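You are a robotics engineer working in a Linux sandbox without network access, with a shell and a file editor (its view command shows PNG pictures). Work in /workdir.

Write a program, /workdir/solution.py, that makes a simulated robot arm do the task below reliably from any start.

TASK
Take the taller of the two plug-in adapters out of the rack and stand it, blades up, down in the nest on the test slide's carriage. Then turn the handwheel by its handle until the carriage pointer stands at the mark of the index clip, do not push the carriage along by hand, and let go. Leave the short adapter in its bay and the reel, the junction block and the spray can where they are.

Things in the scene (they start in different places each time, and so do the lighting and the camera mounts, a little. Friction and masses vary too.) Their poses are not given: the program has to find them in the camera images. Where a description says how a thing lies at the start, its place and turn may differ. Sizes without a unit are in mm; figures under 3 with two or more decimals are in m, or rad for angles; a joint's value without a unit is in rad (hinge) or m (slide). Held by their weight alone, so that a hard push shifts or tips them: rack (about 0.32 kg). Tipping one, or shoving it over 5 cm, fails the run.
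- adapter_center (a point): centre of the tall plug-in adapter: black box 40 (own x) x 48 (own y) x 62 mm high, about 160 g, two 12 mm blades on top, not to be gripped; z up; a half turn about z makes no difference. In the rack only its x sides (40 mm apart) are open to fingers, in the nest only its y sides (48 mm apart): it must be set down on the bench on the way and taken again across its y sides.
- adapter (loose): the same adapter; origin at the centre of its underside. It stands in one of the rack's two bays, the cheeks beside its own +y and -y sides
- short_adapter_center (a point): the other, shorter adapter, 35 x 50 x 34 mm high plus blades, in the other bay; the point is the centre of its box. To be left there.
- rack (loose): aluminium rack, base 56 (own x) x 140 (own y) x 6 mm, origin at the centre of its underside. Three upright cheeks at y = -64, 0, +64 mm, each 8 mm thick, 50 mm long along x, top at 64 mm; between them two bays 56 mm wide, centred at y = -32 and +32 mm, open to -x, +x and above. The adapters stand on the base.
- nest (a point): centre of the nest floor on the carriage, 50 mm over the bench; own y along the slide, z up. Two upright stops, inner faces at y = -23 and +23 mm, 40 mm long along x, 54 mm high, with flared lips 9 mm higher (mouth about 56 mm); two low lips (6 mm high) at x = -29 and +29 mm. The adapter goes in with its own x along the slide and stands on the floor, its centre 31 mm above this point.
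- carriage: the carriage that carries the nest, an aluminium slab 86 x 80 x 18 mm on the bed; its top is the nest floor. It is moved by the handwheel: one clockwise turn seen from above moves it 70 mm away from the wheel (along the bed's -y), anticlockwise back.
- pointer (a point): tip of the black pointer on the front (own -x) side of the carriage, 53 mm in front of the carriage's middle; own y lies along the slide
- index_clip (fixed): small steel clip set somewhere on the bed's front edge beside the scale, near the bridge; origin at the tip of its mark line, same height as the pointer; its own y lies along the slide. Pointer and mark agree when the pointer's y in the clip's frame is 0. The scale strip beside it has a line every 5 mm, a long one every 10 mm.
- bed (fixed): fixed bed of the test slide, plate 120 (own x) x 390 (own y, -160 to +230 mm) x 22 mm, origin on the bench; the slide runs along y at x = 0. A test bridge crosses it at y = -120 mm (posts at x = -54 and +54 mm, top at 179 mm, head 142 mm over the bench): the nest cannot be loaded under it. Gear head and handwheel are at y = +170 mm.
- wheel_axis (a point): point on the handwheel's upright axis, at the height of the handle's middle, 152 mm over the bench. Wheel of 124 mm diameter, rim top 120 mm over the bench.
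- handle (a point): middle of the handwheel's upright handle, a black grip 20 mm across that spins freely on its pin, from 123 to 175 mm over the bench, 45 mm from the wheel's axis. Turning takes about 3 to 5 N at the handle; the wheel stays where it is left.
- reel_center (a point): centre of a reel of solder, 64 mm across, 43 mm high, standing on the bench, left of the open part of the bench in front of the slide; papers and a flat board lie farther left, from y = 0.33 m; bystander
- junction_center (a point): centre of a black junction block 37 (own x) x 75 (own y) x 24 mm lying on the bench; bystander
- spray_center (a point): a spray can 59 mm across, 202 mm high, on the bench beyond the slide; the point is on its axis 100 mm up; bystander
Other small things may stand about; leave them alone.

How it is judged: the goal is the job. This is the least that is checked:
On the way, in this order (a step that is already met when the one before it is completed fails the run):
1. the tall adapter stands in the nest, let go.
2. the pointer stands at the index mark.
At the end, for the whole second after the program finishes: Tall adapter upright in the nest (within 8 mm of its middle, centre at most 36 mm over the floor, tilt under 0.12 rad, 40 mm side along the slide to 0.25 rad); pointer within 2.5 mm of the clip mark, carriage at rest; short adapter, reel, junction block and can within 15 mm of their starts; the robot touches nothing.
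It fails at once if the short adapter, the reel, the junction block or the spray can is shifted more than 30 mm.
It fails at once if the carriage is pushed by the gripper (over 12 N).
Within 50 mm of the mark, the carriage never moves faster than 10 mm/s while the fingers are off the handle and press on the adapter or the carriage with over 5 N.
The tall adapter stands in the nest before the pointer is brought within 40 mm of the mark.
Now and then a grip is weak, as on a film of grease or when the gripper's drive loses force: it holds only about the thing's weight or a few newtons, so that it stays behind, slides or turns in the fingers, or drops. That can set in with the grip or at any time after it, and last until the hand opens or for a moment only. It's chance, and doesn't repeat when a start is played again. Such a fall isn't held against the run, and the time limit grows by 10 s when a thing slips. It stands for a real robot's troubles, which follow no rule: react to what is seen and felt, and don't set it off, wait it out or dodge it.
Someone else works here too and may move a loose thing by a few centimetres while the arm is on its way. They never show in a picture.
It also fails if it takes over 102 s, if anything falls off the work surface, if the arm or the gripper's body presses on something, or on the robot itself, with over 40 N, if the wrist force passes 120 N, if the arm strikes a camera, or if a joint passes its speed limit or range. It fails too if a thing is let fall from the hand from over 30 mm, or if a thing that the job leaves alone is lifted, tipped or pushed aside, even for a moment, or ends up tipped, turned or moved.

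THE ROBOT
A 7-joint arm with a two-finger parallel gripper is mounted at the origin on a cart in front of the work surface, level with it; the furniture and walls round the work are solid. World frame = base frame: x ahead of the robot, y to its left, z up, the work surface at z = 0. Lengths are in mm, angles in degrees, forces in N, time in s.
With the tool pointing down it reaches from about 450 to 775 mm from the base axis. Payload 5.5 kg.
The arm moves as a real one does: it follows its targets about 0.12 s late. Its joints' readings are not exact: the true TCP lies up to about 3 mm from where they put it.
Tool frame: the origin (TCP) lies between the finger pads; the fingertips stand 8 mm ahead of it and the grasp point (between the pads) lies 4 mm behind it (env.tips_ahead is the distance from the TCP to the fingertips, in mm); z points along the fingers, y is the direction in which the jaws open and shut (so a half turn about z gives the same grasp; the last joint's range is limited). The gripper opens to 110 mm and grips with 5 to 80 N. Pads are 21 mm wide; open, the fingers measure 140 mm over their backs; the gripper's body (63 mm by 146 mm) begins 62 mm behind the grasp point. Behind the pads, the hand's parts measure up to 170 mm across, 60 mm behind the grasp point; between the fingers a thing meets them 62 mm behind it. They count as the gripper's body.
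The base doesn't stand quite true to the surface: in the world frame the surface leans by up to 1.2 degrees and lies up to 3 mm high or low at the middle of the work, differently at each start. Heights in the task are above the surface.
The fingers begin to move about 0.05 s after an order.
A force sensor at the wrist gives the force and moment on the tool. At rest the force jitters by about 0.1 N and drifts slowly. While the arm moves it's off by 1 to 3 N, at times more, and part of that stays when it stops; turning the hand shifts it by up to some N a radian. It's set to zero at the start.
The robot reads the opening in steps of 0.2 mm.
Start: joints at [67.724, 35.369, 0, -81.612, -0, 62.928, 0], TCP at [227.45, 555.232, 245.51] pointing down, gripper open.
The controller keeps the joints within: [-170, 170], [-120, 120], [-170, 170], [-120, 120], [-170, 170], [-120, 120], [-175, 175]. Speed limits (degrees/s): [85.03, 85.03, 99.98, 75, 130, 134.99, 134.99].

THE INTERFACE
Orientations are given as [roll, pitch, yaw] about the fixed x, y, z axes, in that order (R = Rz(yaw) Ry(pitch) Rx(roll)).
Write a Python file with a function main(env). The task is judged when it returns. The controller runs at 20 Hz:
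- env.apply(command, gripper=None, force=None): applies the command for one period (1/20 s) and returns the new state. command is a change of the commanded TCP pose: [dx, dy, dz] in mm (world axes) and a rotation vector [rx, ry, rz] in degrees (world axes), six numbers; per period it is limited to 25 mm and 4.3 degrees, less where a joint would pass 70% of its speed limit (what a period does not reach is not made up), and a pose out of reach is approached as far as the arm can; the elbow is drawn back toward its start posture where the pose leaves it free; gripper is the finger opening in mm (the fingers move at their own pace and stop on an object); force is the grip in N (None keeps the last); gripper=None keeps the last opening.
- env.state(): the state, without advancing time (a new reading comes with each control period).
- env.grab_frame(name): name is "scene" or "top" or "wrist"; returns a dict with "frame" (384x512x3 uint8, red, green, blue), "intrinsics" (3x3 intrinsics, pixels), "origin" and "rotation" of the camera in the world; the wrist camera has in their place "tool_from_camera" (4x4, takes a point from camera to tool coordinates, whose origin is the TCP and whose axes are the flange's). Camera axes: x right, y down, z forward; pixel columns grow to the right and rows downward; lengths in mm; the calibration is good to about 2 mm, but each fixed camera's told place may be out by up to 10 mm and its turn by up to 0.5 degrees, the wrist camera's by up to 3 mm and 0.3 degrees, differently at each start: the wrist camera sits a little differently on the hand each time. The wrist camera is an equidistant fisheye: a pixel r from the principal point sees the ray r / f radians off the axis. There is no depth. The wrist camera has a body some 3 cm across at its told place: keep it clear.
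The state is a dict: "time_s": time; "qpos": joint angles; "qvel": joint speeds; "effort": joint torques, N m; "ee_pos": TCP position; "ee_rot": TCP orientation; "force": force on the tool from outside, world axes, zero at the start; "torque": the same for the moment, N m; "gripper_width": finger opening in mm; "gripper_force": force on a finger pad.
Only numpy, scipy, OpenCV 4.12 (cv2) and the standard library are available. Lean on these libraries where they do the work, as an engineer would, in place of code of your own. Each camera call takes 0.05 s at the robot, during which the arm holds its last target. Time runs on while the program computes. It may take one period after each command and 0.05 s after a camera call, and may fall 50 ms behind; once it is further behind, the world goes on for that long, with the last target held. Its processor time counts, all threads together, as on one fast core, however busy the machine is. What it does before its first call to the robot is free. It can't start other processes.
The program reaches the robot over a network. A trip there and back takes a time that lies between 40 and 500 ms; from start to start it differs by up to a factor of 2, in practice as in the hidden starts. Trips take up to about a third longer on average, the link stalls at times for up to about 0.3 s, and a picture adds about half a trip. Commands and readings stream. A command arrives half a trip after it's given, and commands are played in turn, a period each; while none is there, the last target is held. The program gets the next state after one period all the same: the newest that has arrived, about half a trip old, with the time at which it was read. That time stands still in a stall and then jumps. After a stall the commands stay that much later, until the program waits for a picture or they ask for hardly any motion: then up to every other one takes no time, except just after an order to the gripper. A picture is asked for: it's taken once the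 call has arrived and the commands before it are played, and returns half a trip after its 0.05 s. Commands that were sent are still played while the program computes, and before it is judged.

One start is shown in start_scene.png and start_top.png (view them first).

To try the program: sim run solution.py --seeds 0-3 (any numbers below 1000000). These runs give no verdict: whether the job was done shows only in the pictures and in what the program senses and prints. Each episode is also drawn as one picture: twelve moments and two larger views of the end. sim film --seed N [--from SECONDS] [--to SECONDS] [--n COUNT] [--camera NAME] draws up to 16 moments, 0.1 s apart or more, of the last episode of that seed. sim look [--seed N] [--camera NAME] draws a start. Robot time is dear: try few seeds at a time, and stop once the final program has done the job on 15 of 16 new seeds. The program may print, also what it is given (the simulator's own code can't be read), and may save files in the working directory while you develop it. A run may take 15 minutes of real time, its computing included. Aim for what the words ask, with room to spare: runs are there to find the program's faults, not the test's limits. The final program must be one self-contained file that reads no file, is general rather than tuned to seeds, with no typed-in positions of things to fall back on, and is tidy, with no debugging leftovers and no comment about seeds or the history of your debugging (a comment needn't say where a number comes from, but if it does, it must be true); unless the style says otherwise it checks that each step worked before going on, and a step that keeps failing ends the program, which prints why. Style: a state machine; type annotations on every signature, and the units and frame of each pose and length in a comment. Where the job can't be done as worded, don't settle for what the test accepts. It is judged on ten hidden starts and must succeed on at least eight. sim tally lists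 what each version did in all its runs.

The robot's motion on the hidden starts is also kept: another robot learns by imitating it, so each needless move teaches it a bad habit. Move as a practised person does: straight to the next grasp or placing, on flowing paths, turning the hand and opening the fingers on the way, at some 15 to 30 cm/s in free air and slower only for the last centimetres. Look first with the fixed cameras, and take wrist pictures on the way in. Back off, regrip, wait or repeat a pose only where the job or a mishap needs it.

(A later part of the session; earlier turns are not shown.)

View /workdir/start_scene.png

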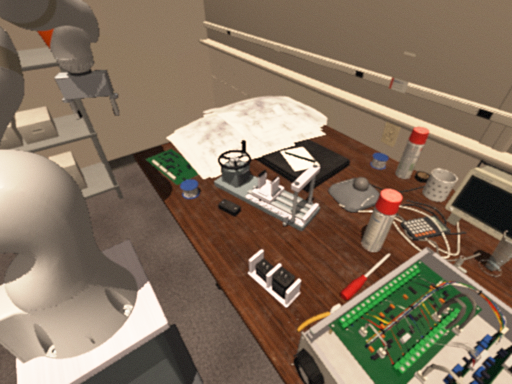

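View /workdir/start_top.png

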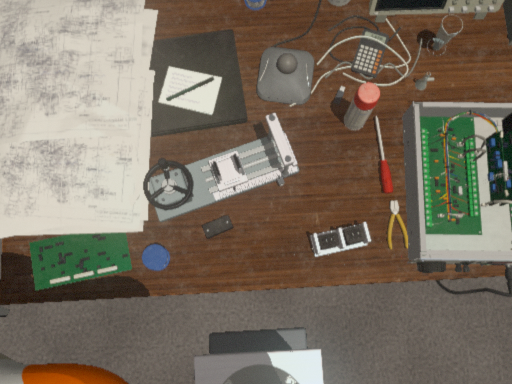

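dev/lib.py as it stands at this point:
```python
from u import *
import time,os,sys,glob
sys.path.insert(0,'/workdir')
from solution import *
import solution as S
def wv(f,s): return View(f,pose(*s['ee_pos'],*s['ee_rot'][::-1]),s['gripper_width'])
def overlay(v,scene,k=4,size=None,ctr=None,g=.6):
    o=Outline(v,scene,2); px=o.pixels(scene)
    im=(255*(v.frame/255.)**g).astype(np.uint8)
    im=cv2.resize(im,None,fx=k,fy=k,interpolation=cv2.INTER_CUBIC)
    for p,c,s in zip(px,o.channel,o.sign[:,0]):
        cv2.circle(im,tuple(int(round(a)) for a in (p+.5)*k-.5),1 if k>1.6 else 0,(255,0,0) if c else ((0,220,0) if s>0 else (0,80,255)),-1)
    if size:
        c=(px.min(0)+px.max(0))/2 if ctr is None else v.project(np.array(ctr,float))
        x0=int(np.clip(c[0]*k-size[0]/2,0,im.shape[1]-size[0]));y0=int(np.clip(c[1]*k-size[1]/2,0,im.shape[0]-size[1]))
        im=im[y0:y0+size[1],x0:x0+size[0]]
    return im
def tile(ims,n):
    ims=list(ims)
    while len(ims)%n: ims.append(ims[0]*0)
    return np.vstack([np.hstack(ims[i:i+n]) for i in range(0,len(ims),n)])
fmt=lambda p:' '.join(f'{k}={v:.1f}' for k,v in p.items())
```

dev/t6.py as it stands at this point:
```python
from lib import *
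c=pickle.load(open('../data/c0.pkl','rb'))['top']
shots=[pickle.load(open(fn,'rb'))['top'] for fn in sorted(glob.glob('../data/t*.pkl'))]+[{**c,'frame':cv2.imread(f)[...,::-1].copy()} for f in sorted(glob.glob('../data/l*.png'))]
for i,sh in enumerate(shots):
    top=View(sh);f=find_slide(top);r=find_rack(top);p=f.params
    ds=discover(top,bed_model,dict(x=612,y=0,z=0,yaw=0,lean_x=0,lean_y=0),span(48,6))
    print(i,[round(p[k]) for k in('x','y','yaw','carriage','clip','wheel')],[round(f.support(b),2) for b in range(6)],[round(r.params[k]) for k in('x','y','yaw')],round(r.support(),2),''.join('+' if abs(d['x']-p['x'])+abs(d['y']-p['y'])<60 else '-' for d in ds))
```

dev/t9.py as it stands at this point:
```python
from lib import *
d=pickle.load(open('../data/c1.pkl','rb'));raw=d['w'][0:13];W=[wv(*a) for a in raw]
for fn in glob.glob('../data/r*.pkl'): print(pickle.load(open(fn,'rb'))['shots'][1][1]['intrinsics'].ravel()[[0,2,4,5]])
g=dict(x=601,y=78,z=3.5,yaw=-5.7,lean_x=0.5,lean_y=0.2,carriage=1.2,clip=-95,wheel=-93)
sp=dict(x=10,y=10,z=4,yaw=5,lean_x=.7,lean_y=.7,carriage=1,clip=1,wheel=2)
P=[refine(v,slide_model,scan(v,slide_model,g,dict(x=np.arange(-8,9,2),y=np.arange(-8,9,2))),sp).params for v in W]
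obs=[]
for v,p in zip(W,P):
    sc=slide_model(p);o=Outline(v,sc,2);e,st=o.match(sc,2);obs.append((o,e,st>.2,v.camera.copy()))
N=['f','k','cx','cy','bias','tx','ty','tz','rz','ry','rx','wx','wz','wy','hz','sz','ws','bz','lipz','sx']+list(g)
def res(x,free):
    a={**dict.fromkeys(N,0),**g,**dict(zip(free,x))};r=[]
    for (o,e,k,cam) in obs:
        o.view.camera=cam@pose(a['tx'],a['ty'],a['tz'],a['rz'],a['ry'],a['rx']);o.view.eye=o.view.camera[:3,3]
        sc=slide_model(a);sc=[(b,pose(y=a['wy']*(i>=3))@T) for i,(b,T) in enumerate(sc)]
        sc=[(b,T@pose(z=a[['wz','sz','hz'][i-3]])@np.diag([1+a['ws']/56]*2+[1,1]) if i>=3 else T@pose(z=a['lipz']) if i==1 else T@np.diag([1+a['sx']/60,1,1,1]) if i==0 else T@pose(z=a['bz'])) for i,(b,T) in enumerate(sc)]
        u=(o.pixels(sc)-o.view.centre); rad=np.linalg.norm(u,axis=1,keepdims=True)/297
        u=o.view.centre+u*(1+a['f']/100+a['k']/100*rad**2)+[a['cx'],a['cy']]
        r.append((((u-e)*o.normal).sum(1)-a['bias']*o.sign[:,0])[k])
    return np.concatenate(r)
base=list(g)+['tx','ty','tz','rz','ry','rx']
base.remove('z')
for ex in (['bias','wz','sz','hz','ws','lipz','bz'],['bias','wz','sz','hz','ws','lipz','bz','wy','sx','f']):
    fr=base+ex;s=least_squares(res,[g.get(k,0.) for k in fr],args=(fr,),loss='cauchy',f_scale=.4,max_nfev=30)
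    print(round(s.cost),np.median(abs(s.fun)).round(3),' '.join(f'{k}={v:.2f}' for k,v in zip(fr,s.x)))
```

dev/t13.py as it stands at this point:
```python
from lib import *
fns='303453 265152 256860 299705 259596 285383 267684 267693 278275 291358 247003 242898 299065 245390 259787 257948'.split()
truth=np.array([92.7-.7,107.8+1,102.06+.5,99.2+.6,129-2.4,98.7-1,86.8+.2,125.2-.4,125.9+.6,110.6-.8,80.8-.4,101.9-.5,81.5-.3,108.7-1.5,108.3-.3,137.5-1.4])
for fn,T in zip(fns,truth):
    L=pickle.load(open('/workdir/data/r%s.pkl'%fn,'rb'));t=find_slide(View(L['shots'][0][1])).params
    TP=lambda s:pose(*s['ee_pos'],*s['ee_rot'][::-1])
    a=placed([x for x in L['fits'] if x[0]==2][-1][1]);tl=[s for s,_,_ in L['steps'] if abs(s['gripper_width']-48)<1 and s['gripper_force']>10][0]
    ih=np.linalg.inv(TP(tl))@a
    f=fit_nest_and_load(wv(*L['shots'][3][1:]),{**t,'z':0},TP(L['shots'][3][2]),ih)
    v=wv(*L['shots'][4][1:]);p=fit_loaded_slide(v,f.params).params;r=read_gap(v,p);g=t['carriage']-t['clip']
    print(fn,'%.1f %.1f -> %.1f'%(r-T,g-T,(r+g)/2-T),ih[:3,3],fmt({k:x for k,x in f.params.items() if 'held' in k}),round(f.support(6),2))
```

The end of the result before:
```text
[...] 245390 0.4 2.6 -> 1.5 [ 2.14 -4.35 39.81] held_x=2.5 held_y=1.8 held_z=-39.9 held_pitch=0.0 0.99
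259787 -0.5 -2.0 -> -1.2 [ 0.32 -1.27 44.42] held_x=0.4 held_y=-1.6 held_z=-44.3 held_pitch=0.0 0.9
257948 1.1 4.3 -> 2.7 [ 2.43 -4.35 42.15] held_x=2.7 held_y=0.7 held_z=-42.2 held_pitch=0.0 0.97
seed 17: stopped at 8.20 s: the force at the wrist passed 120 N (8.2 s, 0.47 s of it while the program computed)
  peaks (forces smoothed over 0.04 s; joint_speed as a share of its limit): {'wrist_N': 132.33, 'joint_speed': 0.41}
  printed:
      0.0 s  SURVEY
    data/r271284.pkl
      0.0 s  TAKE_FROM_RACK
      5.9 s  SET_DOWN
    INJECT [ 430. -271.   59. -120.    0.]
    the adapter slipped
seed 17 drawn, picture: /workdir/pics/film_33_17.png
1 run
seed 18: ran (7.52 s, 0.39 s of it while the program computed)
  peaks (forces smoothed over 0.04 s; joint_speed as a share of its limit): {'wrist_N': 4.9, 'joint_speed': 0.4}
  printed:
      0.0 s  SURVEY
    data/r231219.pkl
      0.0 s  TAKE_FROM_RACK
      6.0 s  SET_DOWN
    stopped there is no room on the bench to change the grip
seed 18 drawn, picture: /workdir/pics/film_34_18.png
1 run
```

```bash
cd /workdir/dev; cat > t15.py <<'E'
from lib import *
c=pickle.load(open('../data/c0.pkl','rb'))['top']
shots=[]
for fn in sorted(glob.glob('../data/r*.pkl')):
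    try: shots.append((fn[-10:-4],pickle.load(open(fn,'rb'))['shots'][0][1]))
    except Exception as e: print(fn,e)
shots+=[(f[-8:-4],{**c,'frame':cv2.imread(f)[...,::-1].copy()}) for f in sorted(glob.glob('../data/l*.png'))]
class E:
    def __init__(s,d): s.d=d
    def grab_frame(s,n): return s.d
    def state(s): return dict(ee_pos=np.array([227.45,555.2,245.5]),ee_rot=np.array([180,0,-112.3]),time_s=0)
ims=[]
for n,sh in shots:
    j=Job(E(sh));j.survey();top=View(sh)
    j.adapter=rack_model(j.rack)[1][1];g=j.grasp_station(40);nest=j.on_slide(0,j.slide['carriage'],50);tops=j.tops()
    try: spot=choose_spot(tops,placed(j.slide),g,nest)
    except Stuck: spot=None
    room=None if spot is None else min(room_at(station([*spot,40],y),tops) for y in np.linspace(nest[3]-90,nest[3],10))
    print(n,round(j.slide['x']),round(j.slide['y']),spot,None if room is None else round(room),'rack room',round(room_at(g,tops)))
    if spot is None or room<14 or len(sys.argv)>1 and n in sys.argv:
        im=cv2.resize(top.frame,None,fx=2,fy=2);m=j.clutter>0
        for p,h in zip(GRID[m],j.clutter[m]): cv2.circle(im,tuple((2*top.project(np.array([*p,10.]))).astype(int)),1,(255,0,255) if h>30 else (0,255,255),-1)
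        if spot is not None: cv2.circle(im,tuple((2*top.project(np.array([*spot,0]))).astype(int)),44,(255,255,0))
        im=im[230:640,200:860].copy();cv2.putText(im,n,(5,30),0,1,(0,0,255),2);ims.append(im)
if ims: save('../a.png',tile(ims[:12],3))
E
python3 t15.py
```

View /workdir/a.png

```text
231219 520 -1 None None rack room 23
242898 556 -76 [430. -32.] 6 rack room 15
245390 649 -11 [502.   4.] 23 rack room 20
247003 578 -6 [418. 100.] 11 rack room 23
256860 645 49 [502.  52.] 26 rack room 21
257948 600 -78 [454. -80.] 20 rack room 13
259596 610 -1 [466.  64.] 9 rack room 23
259787 514 59 [ 418. -200.] 29 rack room 20
265152 585 72 [442. 112.] 11 rack room 23
267684 625 -35 [490. -20.] 14 rack room 20
267693 640 29 [502.  -8.] 25 rack room 20
271284 615 70 [478.  76.] 12 rack room 21
278275 594 85 [454. 124.] 16 rack room 20
285383 641 15 [502.   4.] 25 rack room 22
286039 606 79 [ 418. -104.] 23 rack room 21
291358 628 -1 [466. -44.] 6 rack room 20
299065 616 -17 [ 430. -104.] 26 rack room 20
299705 580 43 [442.  52.] 27 rack room 18
303453 601 -7 [466. -56.] 23 rack room 21
l100 583 -14 [442. -20.] 11 rack room -15
l101 640 78 [502. 100.] 12 rack room 23
l102 660 67 [526.  52.] 22 rack room 22
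l103 653 35 [514.  28.] 23 rack room 19
l104 546 59 [418. 100.] 20 rack room 21
l105 679 23 [526. -20.] 37 rack room 21
l106 590 31 [442.  -8.] 7 rack room 20
l107 548 40 [ 466. -212.] 19 rack room 15
l108 639 54 [502. 112.] 17 rack room 20
l109 597 -39 [442. -80.] 7 rack room 4
l110 613 -17 [478. -32.] 23 rack room 20
l111 647 -93 [ 490. -140.] 12 rack room 20
l112 526 -1 [418.  88.] 10 rack room 22
l113 615 91 [442. -92.] 31 rack room 21
l114 655 -6 [514.  28.] 11 rack room 19
l115 515 42 [ 454. -212.] 3 rack room 21
l116 618 102 [478.  88.] 32 rack room -4
l117 660 -41 [526.  -8.] 22 rack room 20
l118 581 12 [418. 100.] 8 rack room 22
l119 628 7 [490.  -8.] 27 rack room 19
l120 546 57 [ 382. -212.] 8 rack room 21
l121 683 -32 [550. -56.] 23 rack room 20
l122 657 10 [514. -20.] 33 rack room 0
l123 609 -92 [ 430. -284.] 28 rack room 19
l124 530 66 [418.  88.] 6 rack room -8
l125 660 14 [502.  -8.] 14 rack room 23
l126 668 -2 [ 430. -140.] 26 rack room 12
l127 596 45 [430.   4.] 9 rack room 20
l128 605 44 [466.  64.] 23 rack room 8
l129 610 -16 [ 406. -188.] 32 rack room -11
l130 679 13 [538. -92.] 13 rack room 19
l131 645 -4 [454. -80.] 26 rack room 22
l132 659 -18 [526.  -8.] 11 rack room 19
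l133 640 54 [466. -80.] 18 rack room 21
l134 644 -45 [ 490. -248.] 21 rack room 20
l135 682 -77 [490. -20.] 21 rack room 20
l136 676 -83 [502.  28.] 17 rack room 21
l137 627 -75 [ 394. -212.] 15 rack room 22
l138 614 -1 [466.   4.] 12 rack room 20
l139 546 80 [418. 112.] 21 rack room 22
```

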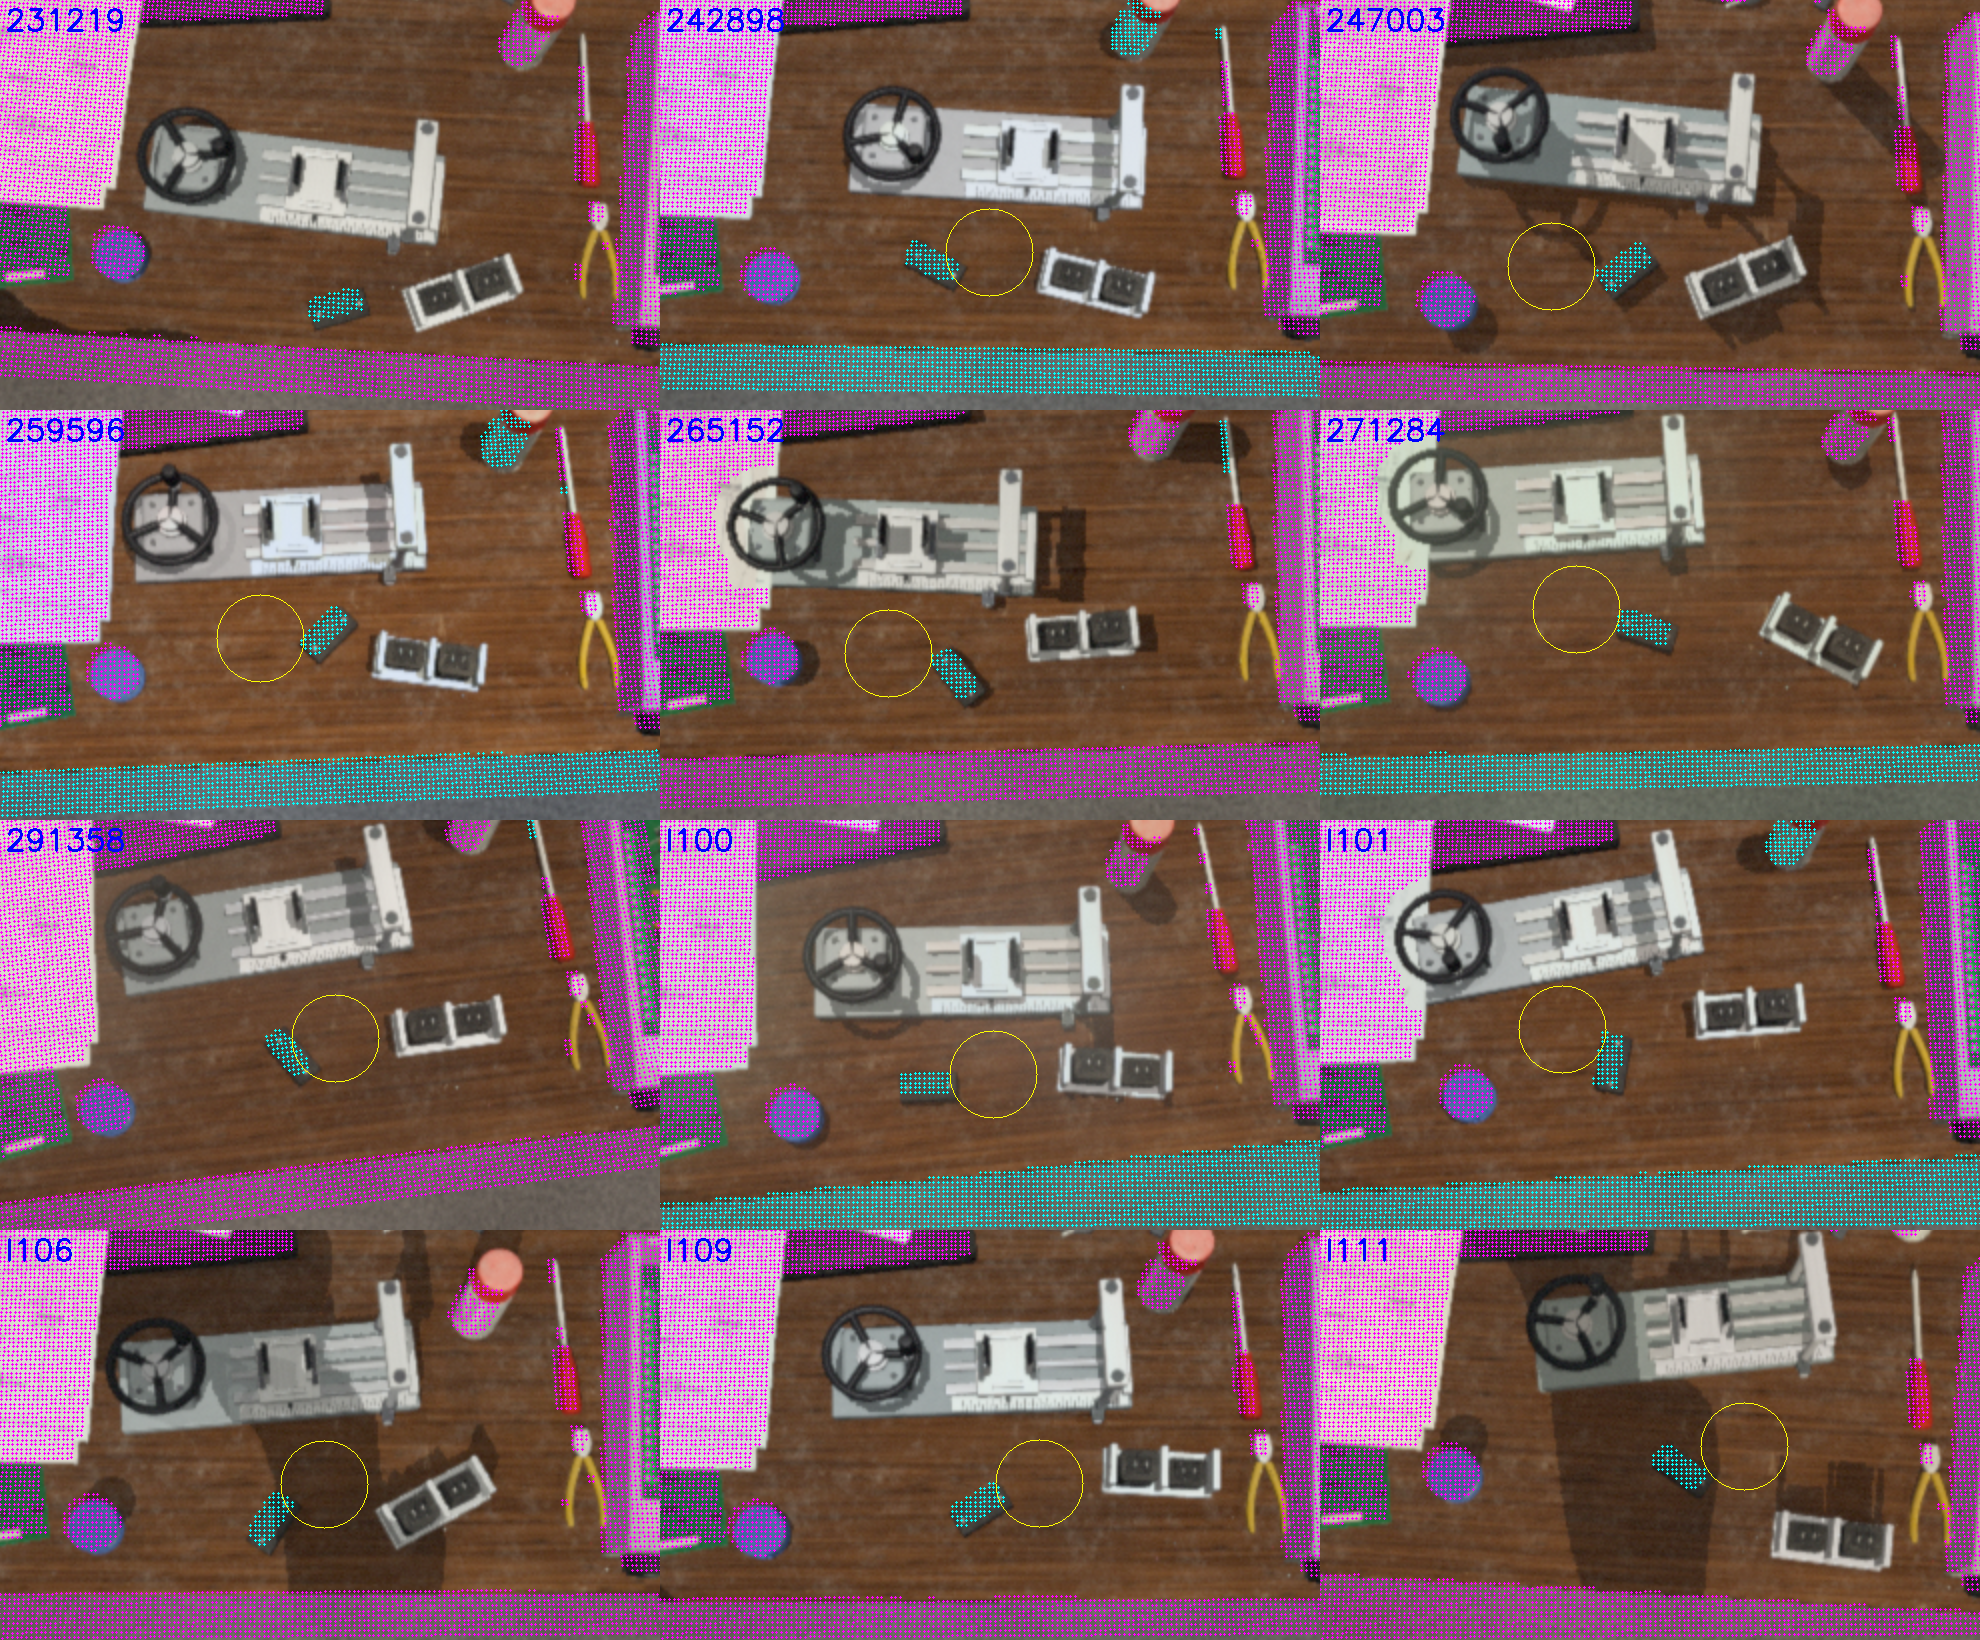

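```bash
cd /workdir; for s in $(seq 140 199); do f=$(sim look --seed $s --camera top | cut -d' ' -f2); cp $f data/l$s.png; done; cd dev; cat > t16.py <<'E'
from lib import *
c=pickle.load(open('../data/c0.pkl','rb'))['top'];ims=[];R=[]
for f in sorted(glob.glob('../data/l*.png')):
    top=View({**c,'frame':cv2.imread(f)[...,::-1].copy()});sf=find_slide(top);s=sf.params;rf=find_rack(top);r=rf.params
    A=rack_model(r)[1][1]
    beam=carry(np.linalg.inv(A)@placed(s),[[-64.5,y,0] for y in np.linspace(-133,-107,9)])
    d=np.abs(beam[:,:2])-[73,31.5];d=np.where(d.max(1)>0,np.linalg.norm(np.maximum(d,0),axis=1),d.max(1)).min()
    R.append((d,f[-7:-4]))
    if min(sf.support(),rf.support())<.65: print('low',f,sf.support(),rf.support())
    if d<18:
        print(f[-7:-4],round(d),'beam in adapter frame',beam[4,:2],'r',np.hypot(*A[:2,3]).round(),round(r['yaw']))
        im=cv2.resize(top.frame,None,fx=4,fy=4);cv2.polylines(im,[(4*top.project(carry(A,[[73,31,62],[-73,31,62],[-73,-31,62],[73,-31,62]]))).astype(np.int32)],True,(0,255,0))
        u=(4*top.project(A[:3,3])).astype(int);ims.append(im[u[1]-280:u[1]+140,u[0]-200:u[0]+200])
print(np.sort([r[0] for r in R]).round())
save('../a.png',tile(ims,4))
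E
python3 t16.py
```

View /workdir/a.png

```text
100 -4 beam in adapter frame [-70.01 -13.59] r 469.0 175
108 17 beam in adapter frame [85.9  58.54] r 536.0 25
109 3 beam in adapter frame [-75.25 -44.19] r 500.0 177
122 0 beam in adapter frame [-48.85 -44.3 ] r 584.0 181
124 8 beam in adapter frame [-86.5  -15.92] r 427.0 210
126 10 beam in adapter frame [-80.03  46.74] r 542.0 199
129 -5 beam in adapter frame [ 68.09 -26.82] r 532.0 24
144 -7 beam in adapter frame [-66.13 -24.62] r 501.0 180
149 -8 beam in adapter frame [-65.6   -0.58] r 443.0 191
151 12 beam in adapter frame [-56.53  56.65] r 493.0 186
162 18 beam in adapter frame [-94.26   1.25] r 508.0 198
166 -16 beam in adapter frame [56.98 -7.06] r 485.0 -1
167 13 beam in adapter frame [91.91 -2.75] r 469.0 20
low ../data/l168.png 0.3283582089552239 0.8536585365853658
169 1 beam in adapter frame [-51.46 -45.66] r 554.0 187
180 16 beam in adapter frame [-67.39 -60.03] r 479.0 163
181 8 beam in adapter frame [-82.34  -0.43] r 563.0 195
low ../data/l184.png 0.34759358288770054 0.8363636363636363
185 -10 beam in adapter frame [65.39 34.73] r 551.0 7
187 -5 beam in adapter frame [-64.55 -38.53] r 485.0 200
189 5 beam in adapter frame [-80.1  -2.5] r 533.0 182
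198 3 beam in adapter frame [-75.68 -36.05] r 547.0 178
199 -6 beam in adapter frame [-73.04   8.56] r 509.0 207
[-16. -10.  -8.  -7.  -6.  -5.  -5.  -4.  -0.   1.   3.   3.   5.   8.   8.  10.  12.  13.  16.  17.  18.  22.  27.  28.  29.  32.  32.  33.  36.  37.  37.
  39.  39.  41.  44.  44.  45.  47.  48.  48.  49.  49.  49.  53.  53.  55.  55.  57.  60.  61.  62.  63.  64.  65.  66.  68.  69.  70.  74.  75.  78.  78.
  80.  82.  84.  87.  87.  87.  89.  91.  93.  94.  95.  95.  95.  98. 102. 102. 104. 107. 107. 114. 115. 119. 122. 126. 132. 132. 135. 137. 138. 138. 148.
 152. 156. 157. 166. 180. 180. 189.]
```

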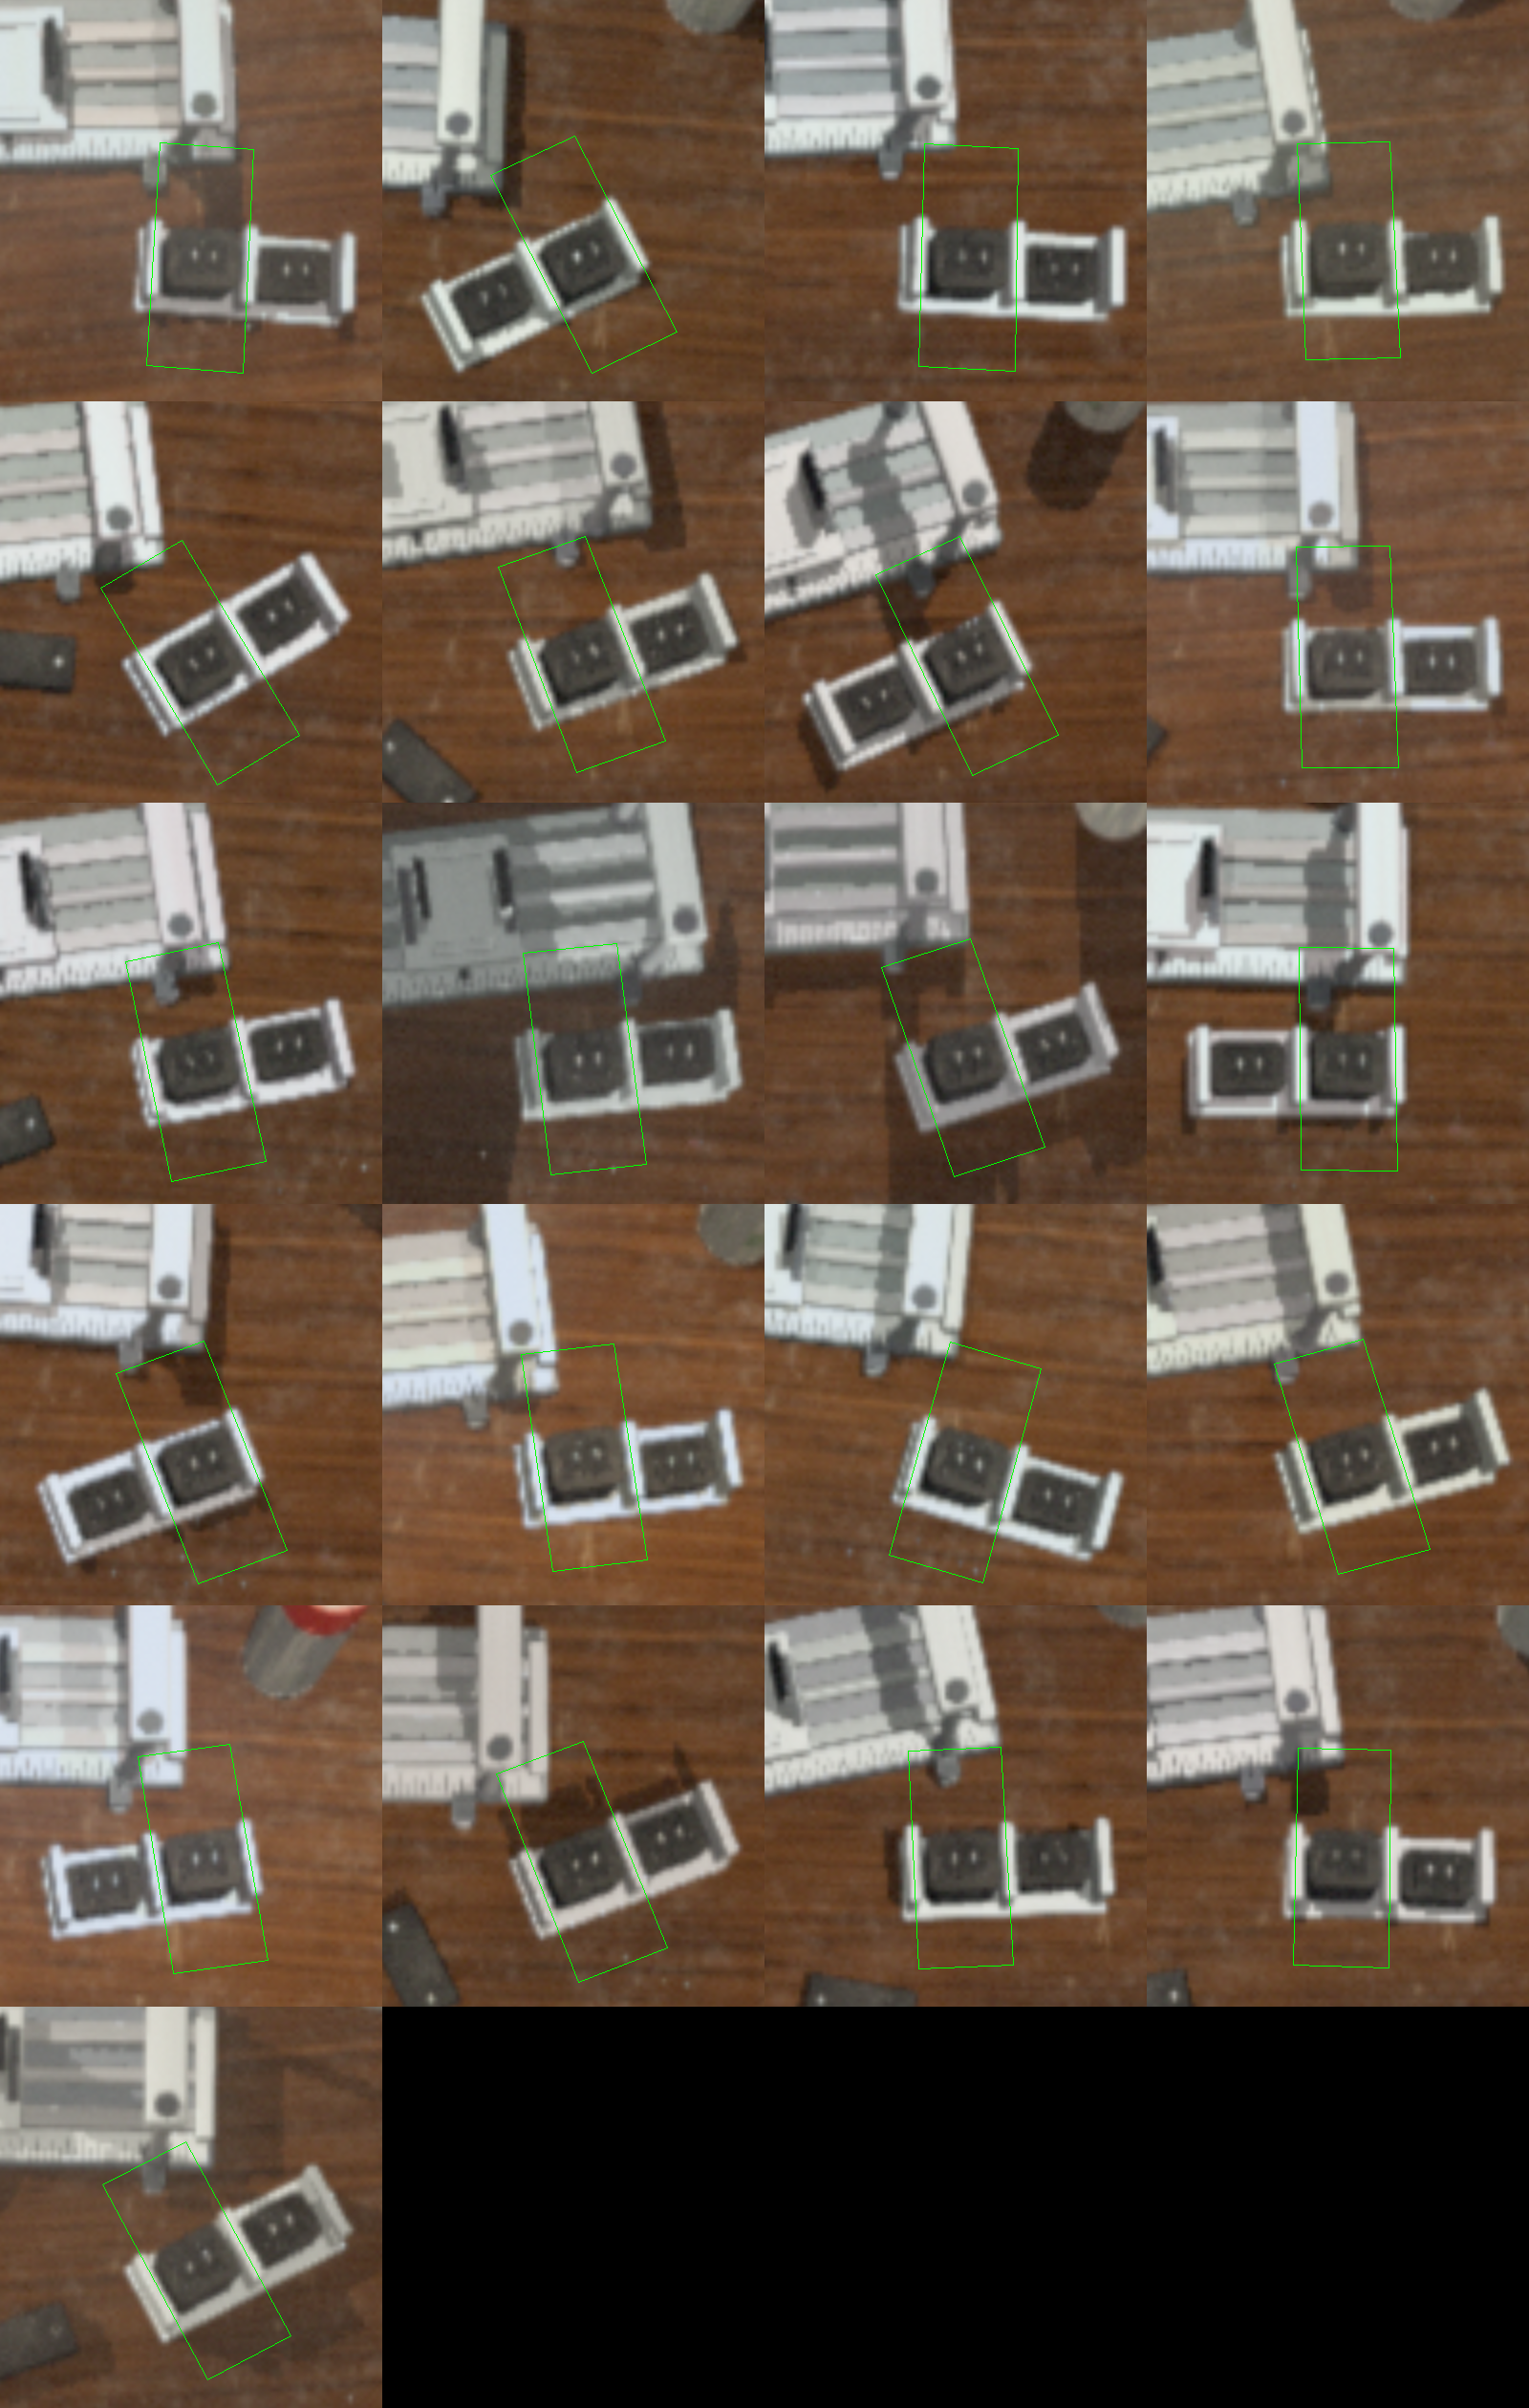

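```bash
cd /workdir/dev; python3 - <<'E'
from lib import *
d=pickle.load(open('../data/c0.pkl','rb'));c=d['top'];ims=[]
for n in (168,184):
    top=View({**c,'frame':cv2.imread(f'../data/l{n}.png')[...,::-1].copy()});f=find_slide(top)
    print(fmt(f.params));print([(round(p['x']),round(p['y']),p['yaw']) for p in discover(top,bed_model,dict(x=612,y=0,z=0,yaw=0,lean_x=0,lean_y=0),span(48,6))])
    ims.append(overlay(top,slide_model(f.params),1.5,g=1))
ims.append(cv2.resize(zoom(d['scene']['frame'],40,45,152,129,7),(768,576)))
save('../a.png',tile(ims,2))
for fn in '247003 242898 299065 245390 259787 257948'.split():
    L=pickle.load(open('/workdir/data/r%s.pkl'%fn,'rb'));t=find_slide(View(L['shots'][0][1]));p=[x for x in L['fits'] if x[0]==4][-1][1];q=[x for x in L['fits'] if x[0]==5][-1][1]
    print(fn,fmt(t.params),round(t.support(2),2),'wrist',round(p['carriage'],1),round(p['clip'],1),'travel',(p['wheel']-nearest_turn(q['wheel'],p['wheel']-(p['carriage']-p['clip'])/70*360,360))/360*70)
E
```

View /workdir/a.png

```text
x=635.9 y=6.2 z=-1.9 yaw=12.3 lean_x=0.0 lean_y=0.0 carriage=34.1 clip=-83.5 wheel=129.0
[(636, 7, np.float64(12.0)), (636, 12, np.float64(18.0)), (625, 7, np.float64(6.0)), (631, 23, np.float64(24.0)), (625, 28, np.float64(30.0)), (625, 2, np.float64(0.0)), (625, 34, np.float64(36.0)), (625, 39, np.float64(42.0)), (620, 2, np.float64(-6.0)), (413, -479, np.float64(-18.0)), (413, -479, np.float64(-12.0)), (423, -479, np.float64(-24.0)), (609, 45, np.float64(48.0)), (537, -151, np.float64(-42.0)), (537, -130, np.float64(-48.0)), (547, -157, np.float64(-36.0)), (428, -480, np.float64(-30.0))]
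x=606.1 y=19.9 z=-12.7 yaw=9.4 lean_x=0.0 lean_y=0.0 carriage=72.4 clip=-105.2 wheel=27.4
[(609, 12, np.float64(12.0)), (603, 13, np.float64(6.0)), (603, 18, np.float64(18.0)), (603, 23, np.float64(24.0)), (598, 7, np.float64(0.0)), (582, 55, np.float64(30.0)), (582, 45, np.float64(36.0)), (592, 13, np.float64(-6.0)), (581, 7, np.float64(-12.0)), (587, 13, np.float64(-18.0)), (576, 45, np.float64(42.0)), (565, -35, np.float64(-24.0)), (571, 45, np.float64(48.0)), (413, -370, np.float64(-30.0)), (526, -167, np.float64(-36.0)), (520, -156, np.float64(-42.0)), (521, -135, np.float64(-48.0))]
247003 x=577.7 y=-6.1 z=-7.4 yaw=-4.7 lean_x=0.0 lean_y=0.0 carriage=-11.8 clip=-92.2 wheel=196.3 0.68 wrist -12.4 -94.2 travel 80.52997796754553
242898 x=556.4 y=-75.6 z=1.2 yaw=-2.3 lean_x=0.0 lean_y=0.0 carriage=-5.4 clip=-107.1 wheel=224.0 0.87 wrist -7.1 -110.1 travel 101.8087463921745
299065 x=616.1 y=-17.5 z=3.8 yaw=-0.0 lean_x=0.0 lean_y=0.0 carriage=-10.2 clip=-90.9 wheel=203.8 0.79 wrist -10.9 -93.4 travel 80.89230428039959
245390 x=648.8 y=-10.8 z=-2.6 yaw=14.5 lean_x=0.0 lean_y=0.0 carriage=4.3 clip=-105.5 wheel=280.0 0.76 wrist 3.7 -105.9 travel 109.15141359662269
259787 x=514.1 y=58.9 z=-4.0 yaw=11.2 lean_x=0.0 lean_y=0.0 carriage=-7.3 clip=-113.3 wheel=224.2 0.72 wrist -7.2 -116.6 travel 107.2278302527853
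257948 x=599.5 y=-77.7 z=3.2 yaw=2.5 lean_x=0.0 lean_y=0.0 carriage=19.3 clip=-121.1 wheel=-7.4 0.88 wrist 17.8 -122.2 travel 138.94209277079966
```

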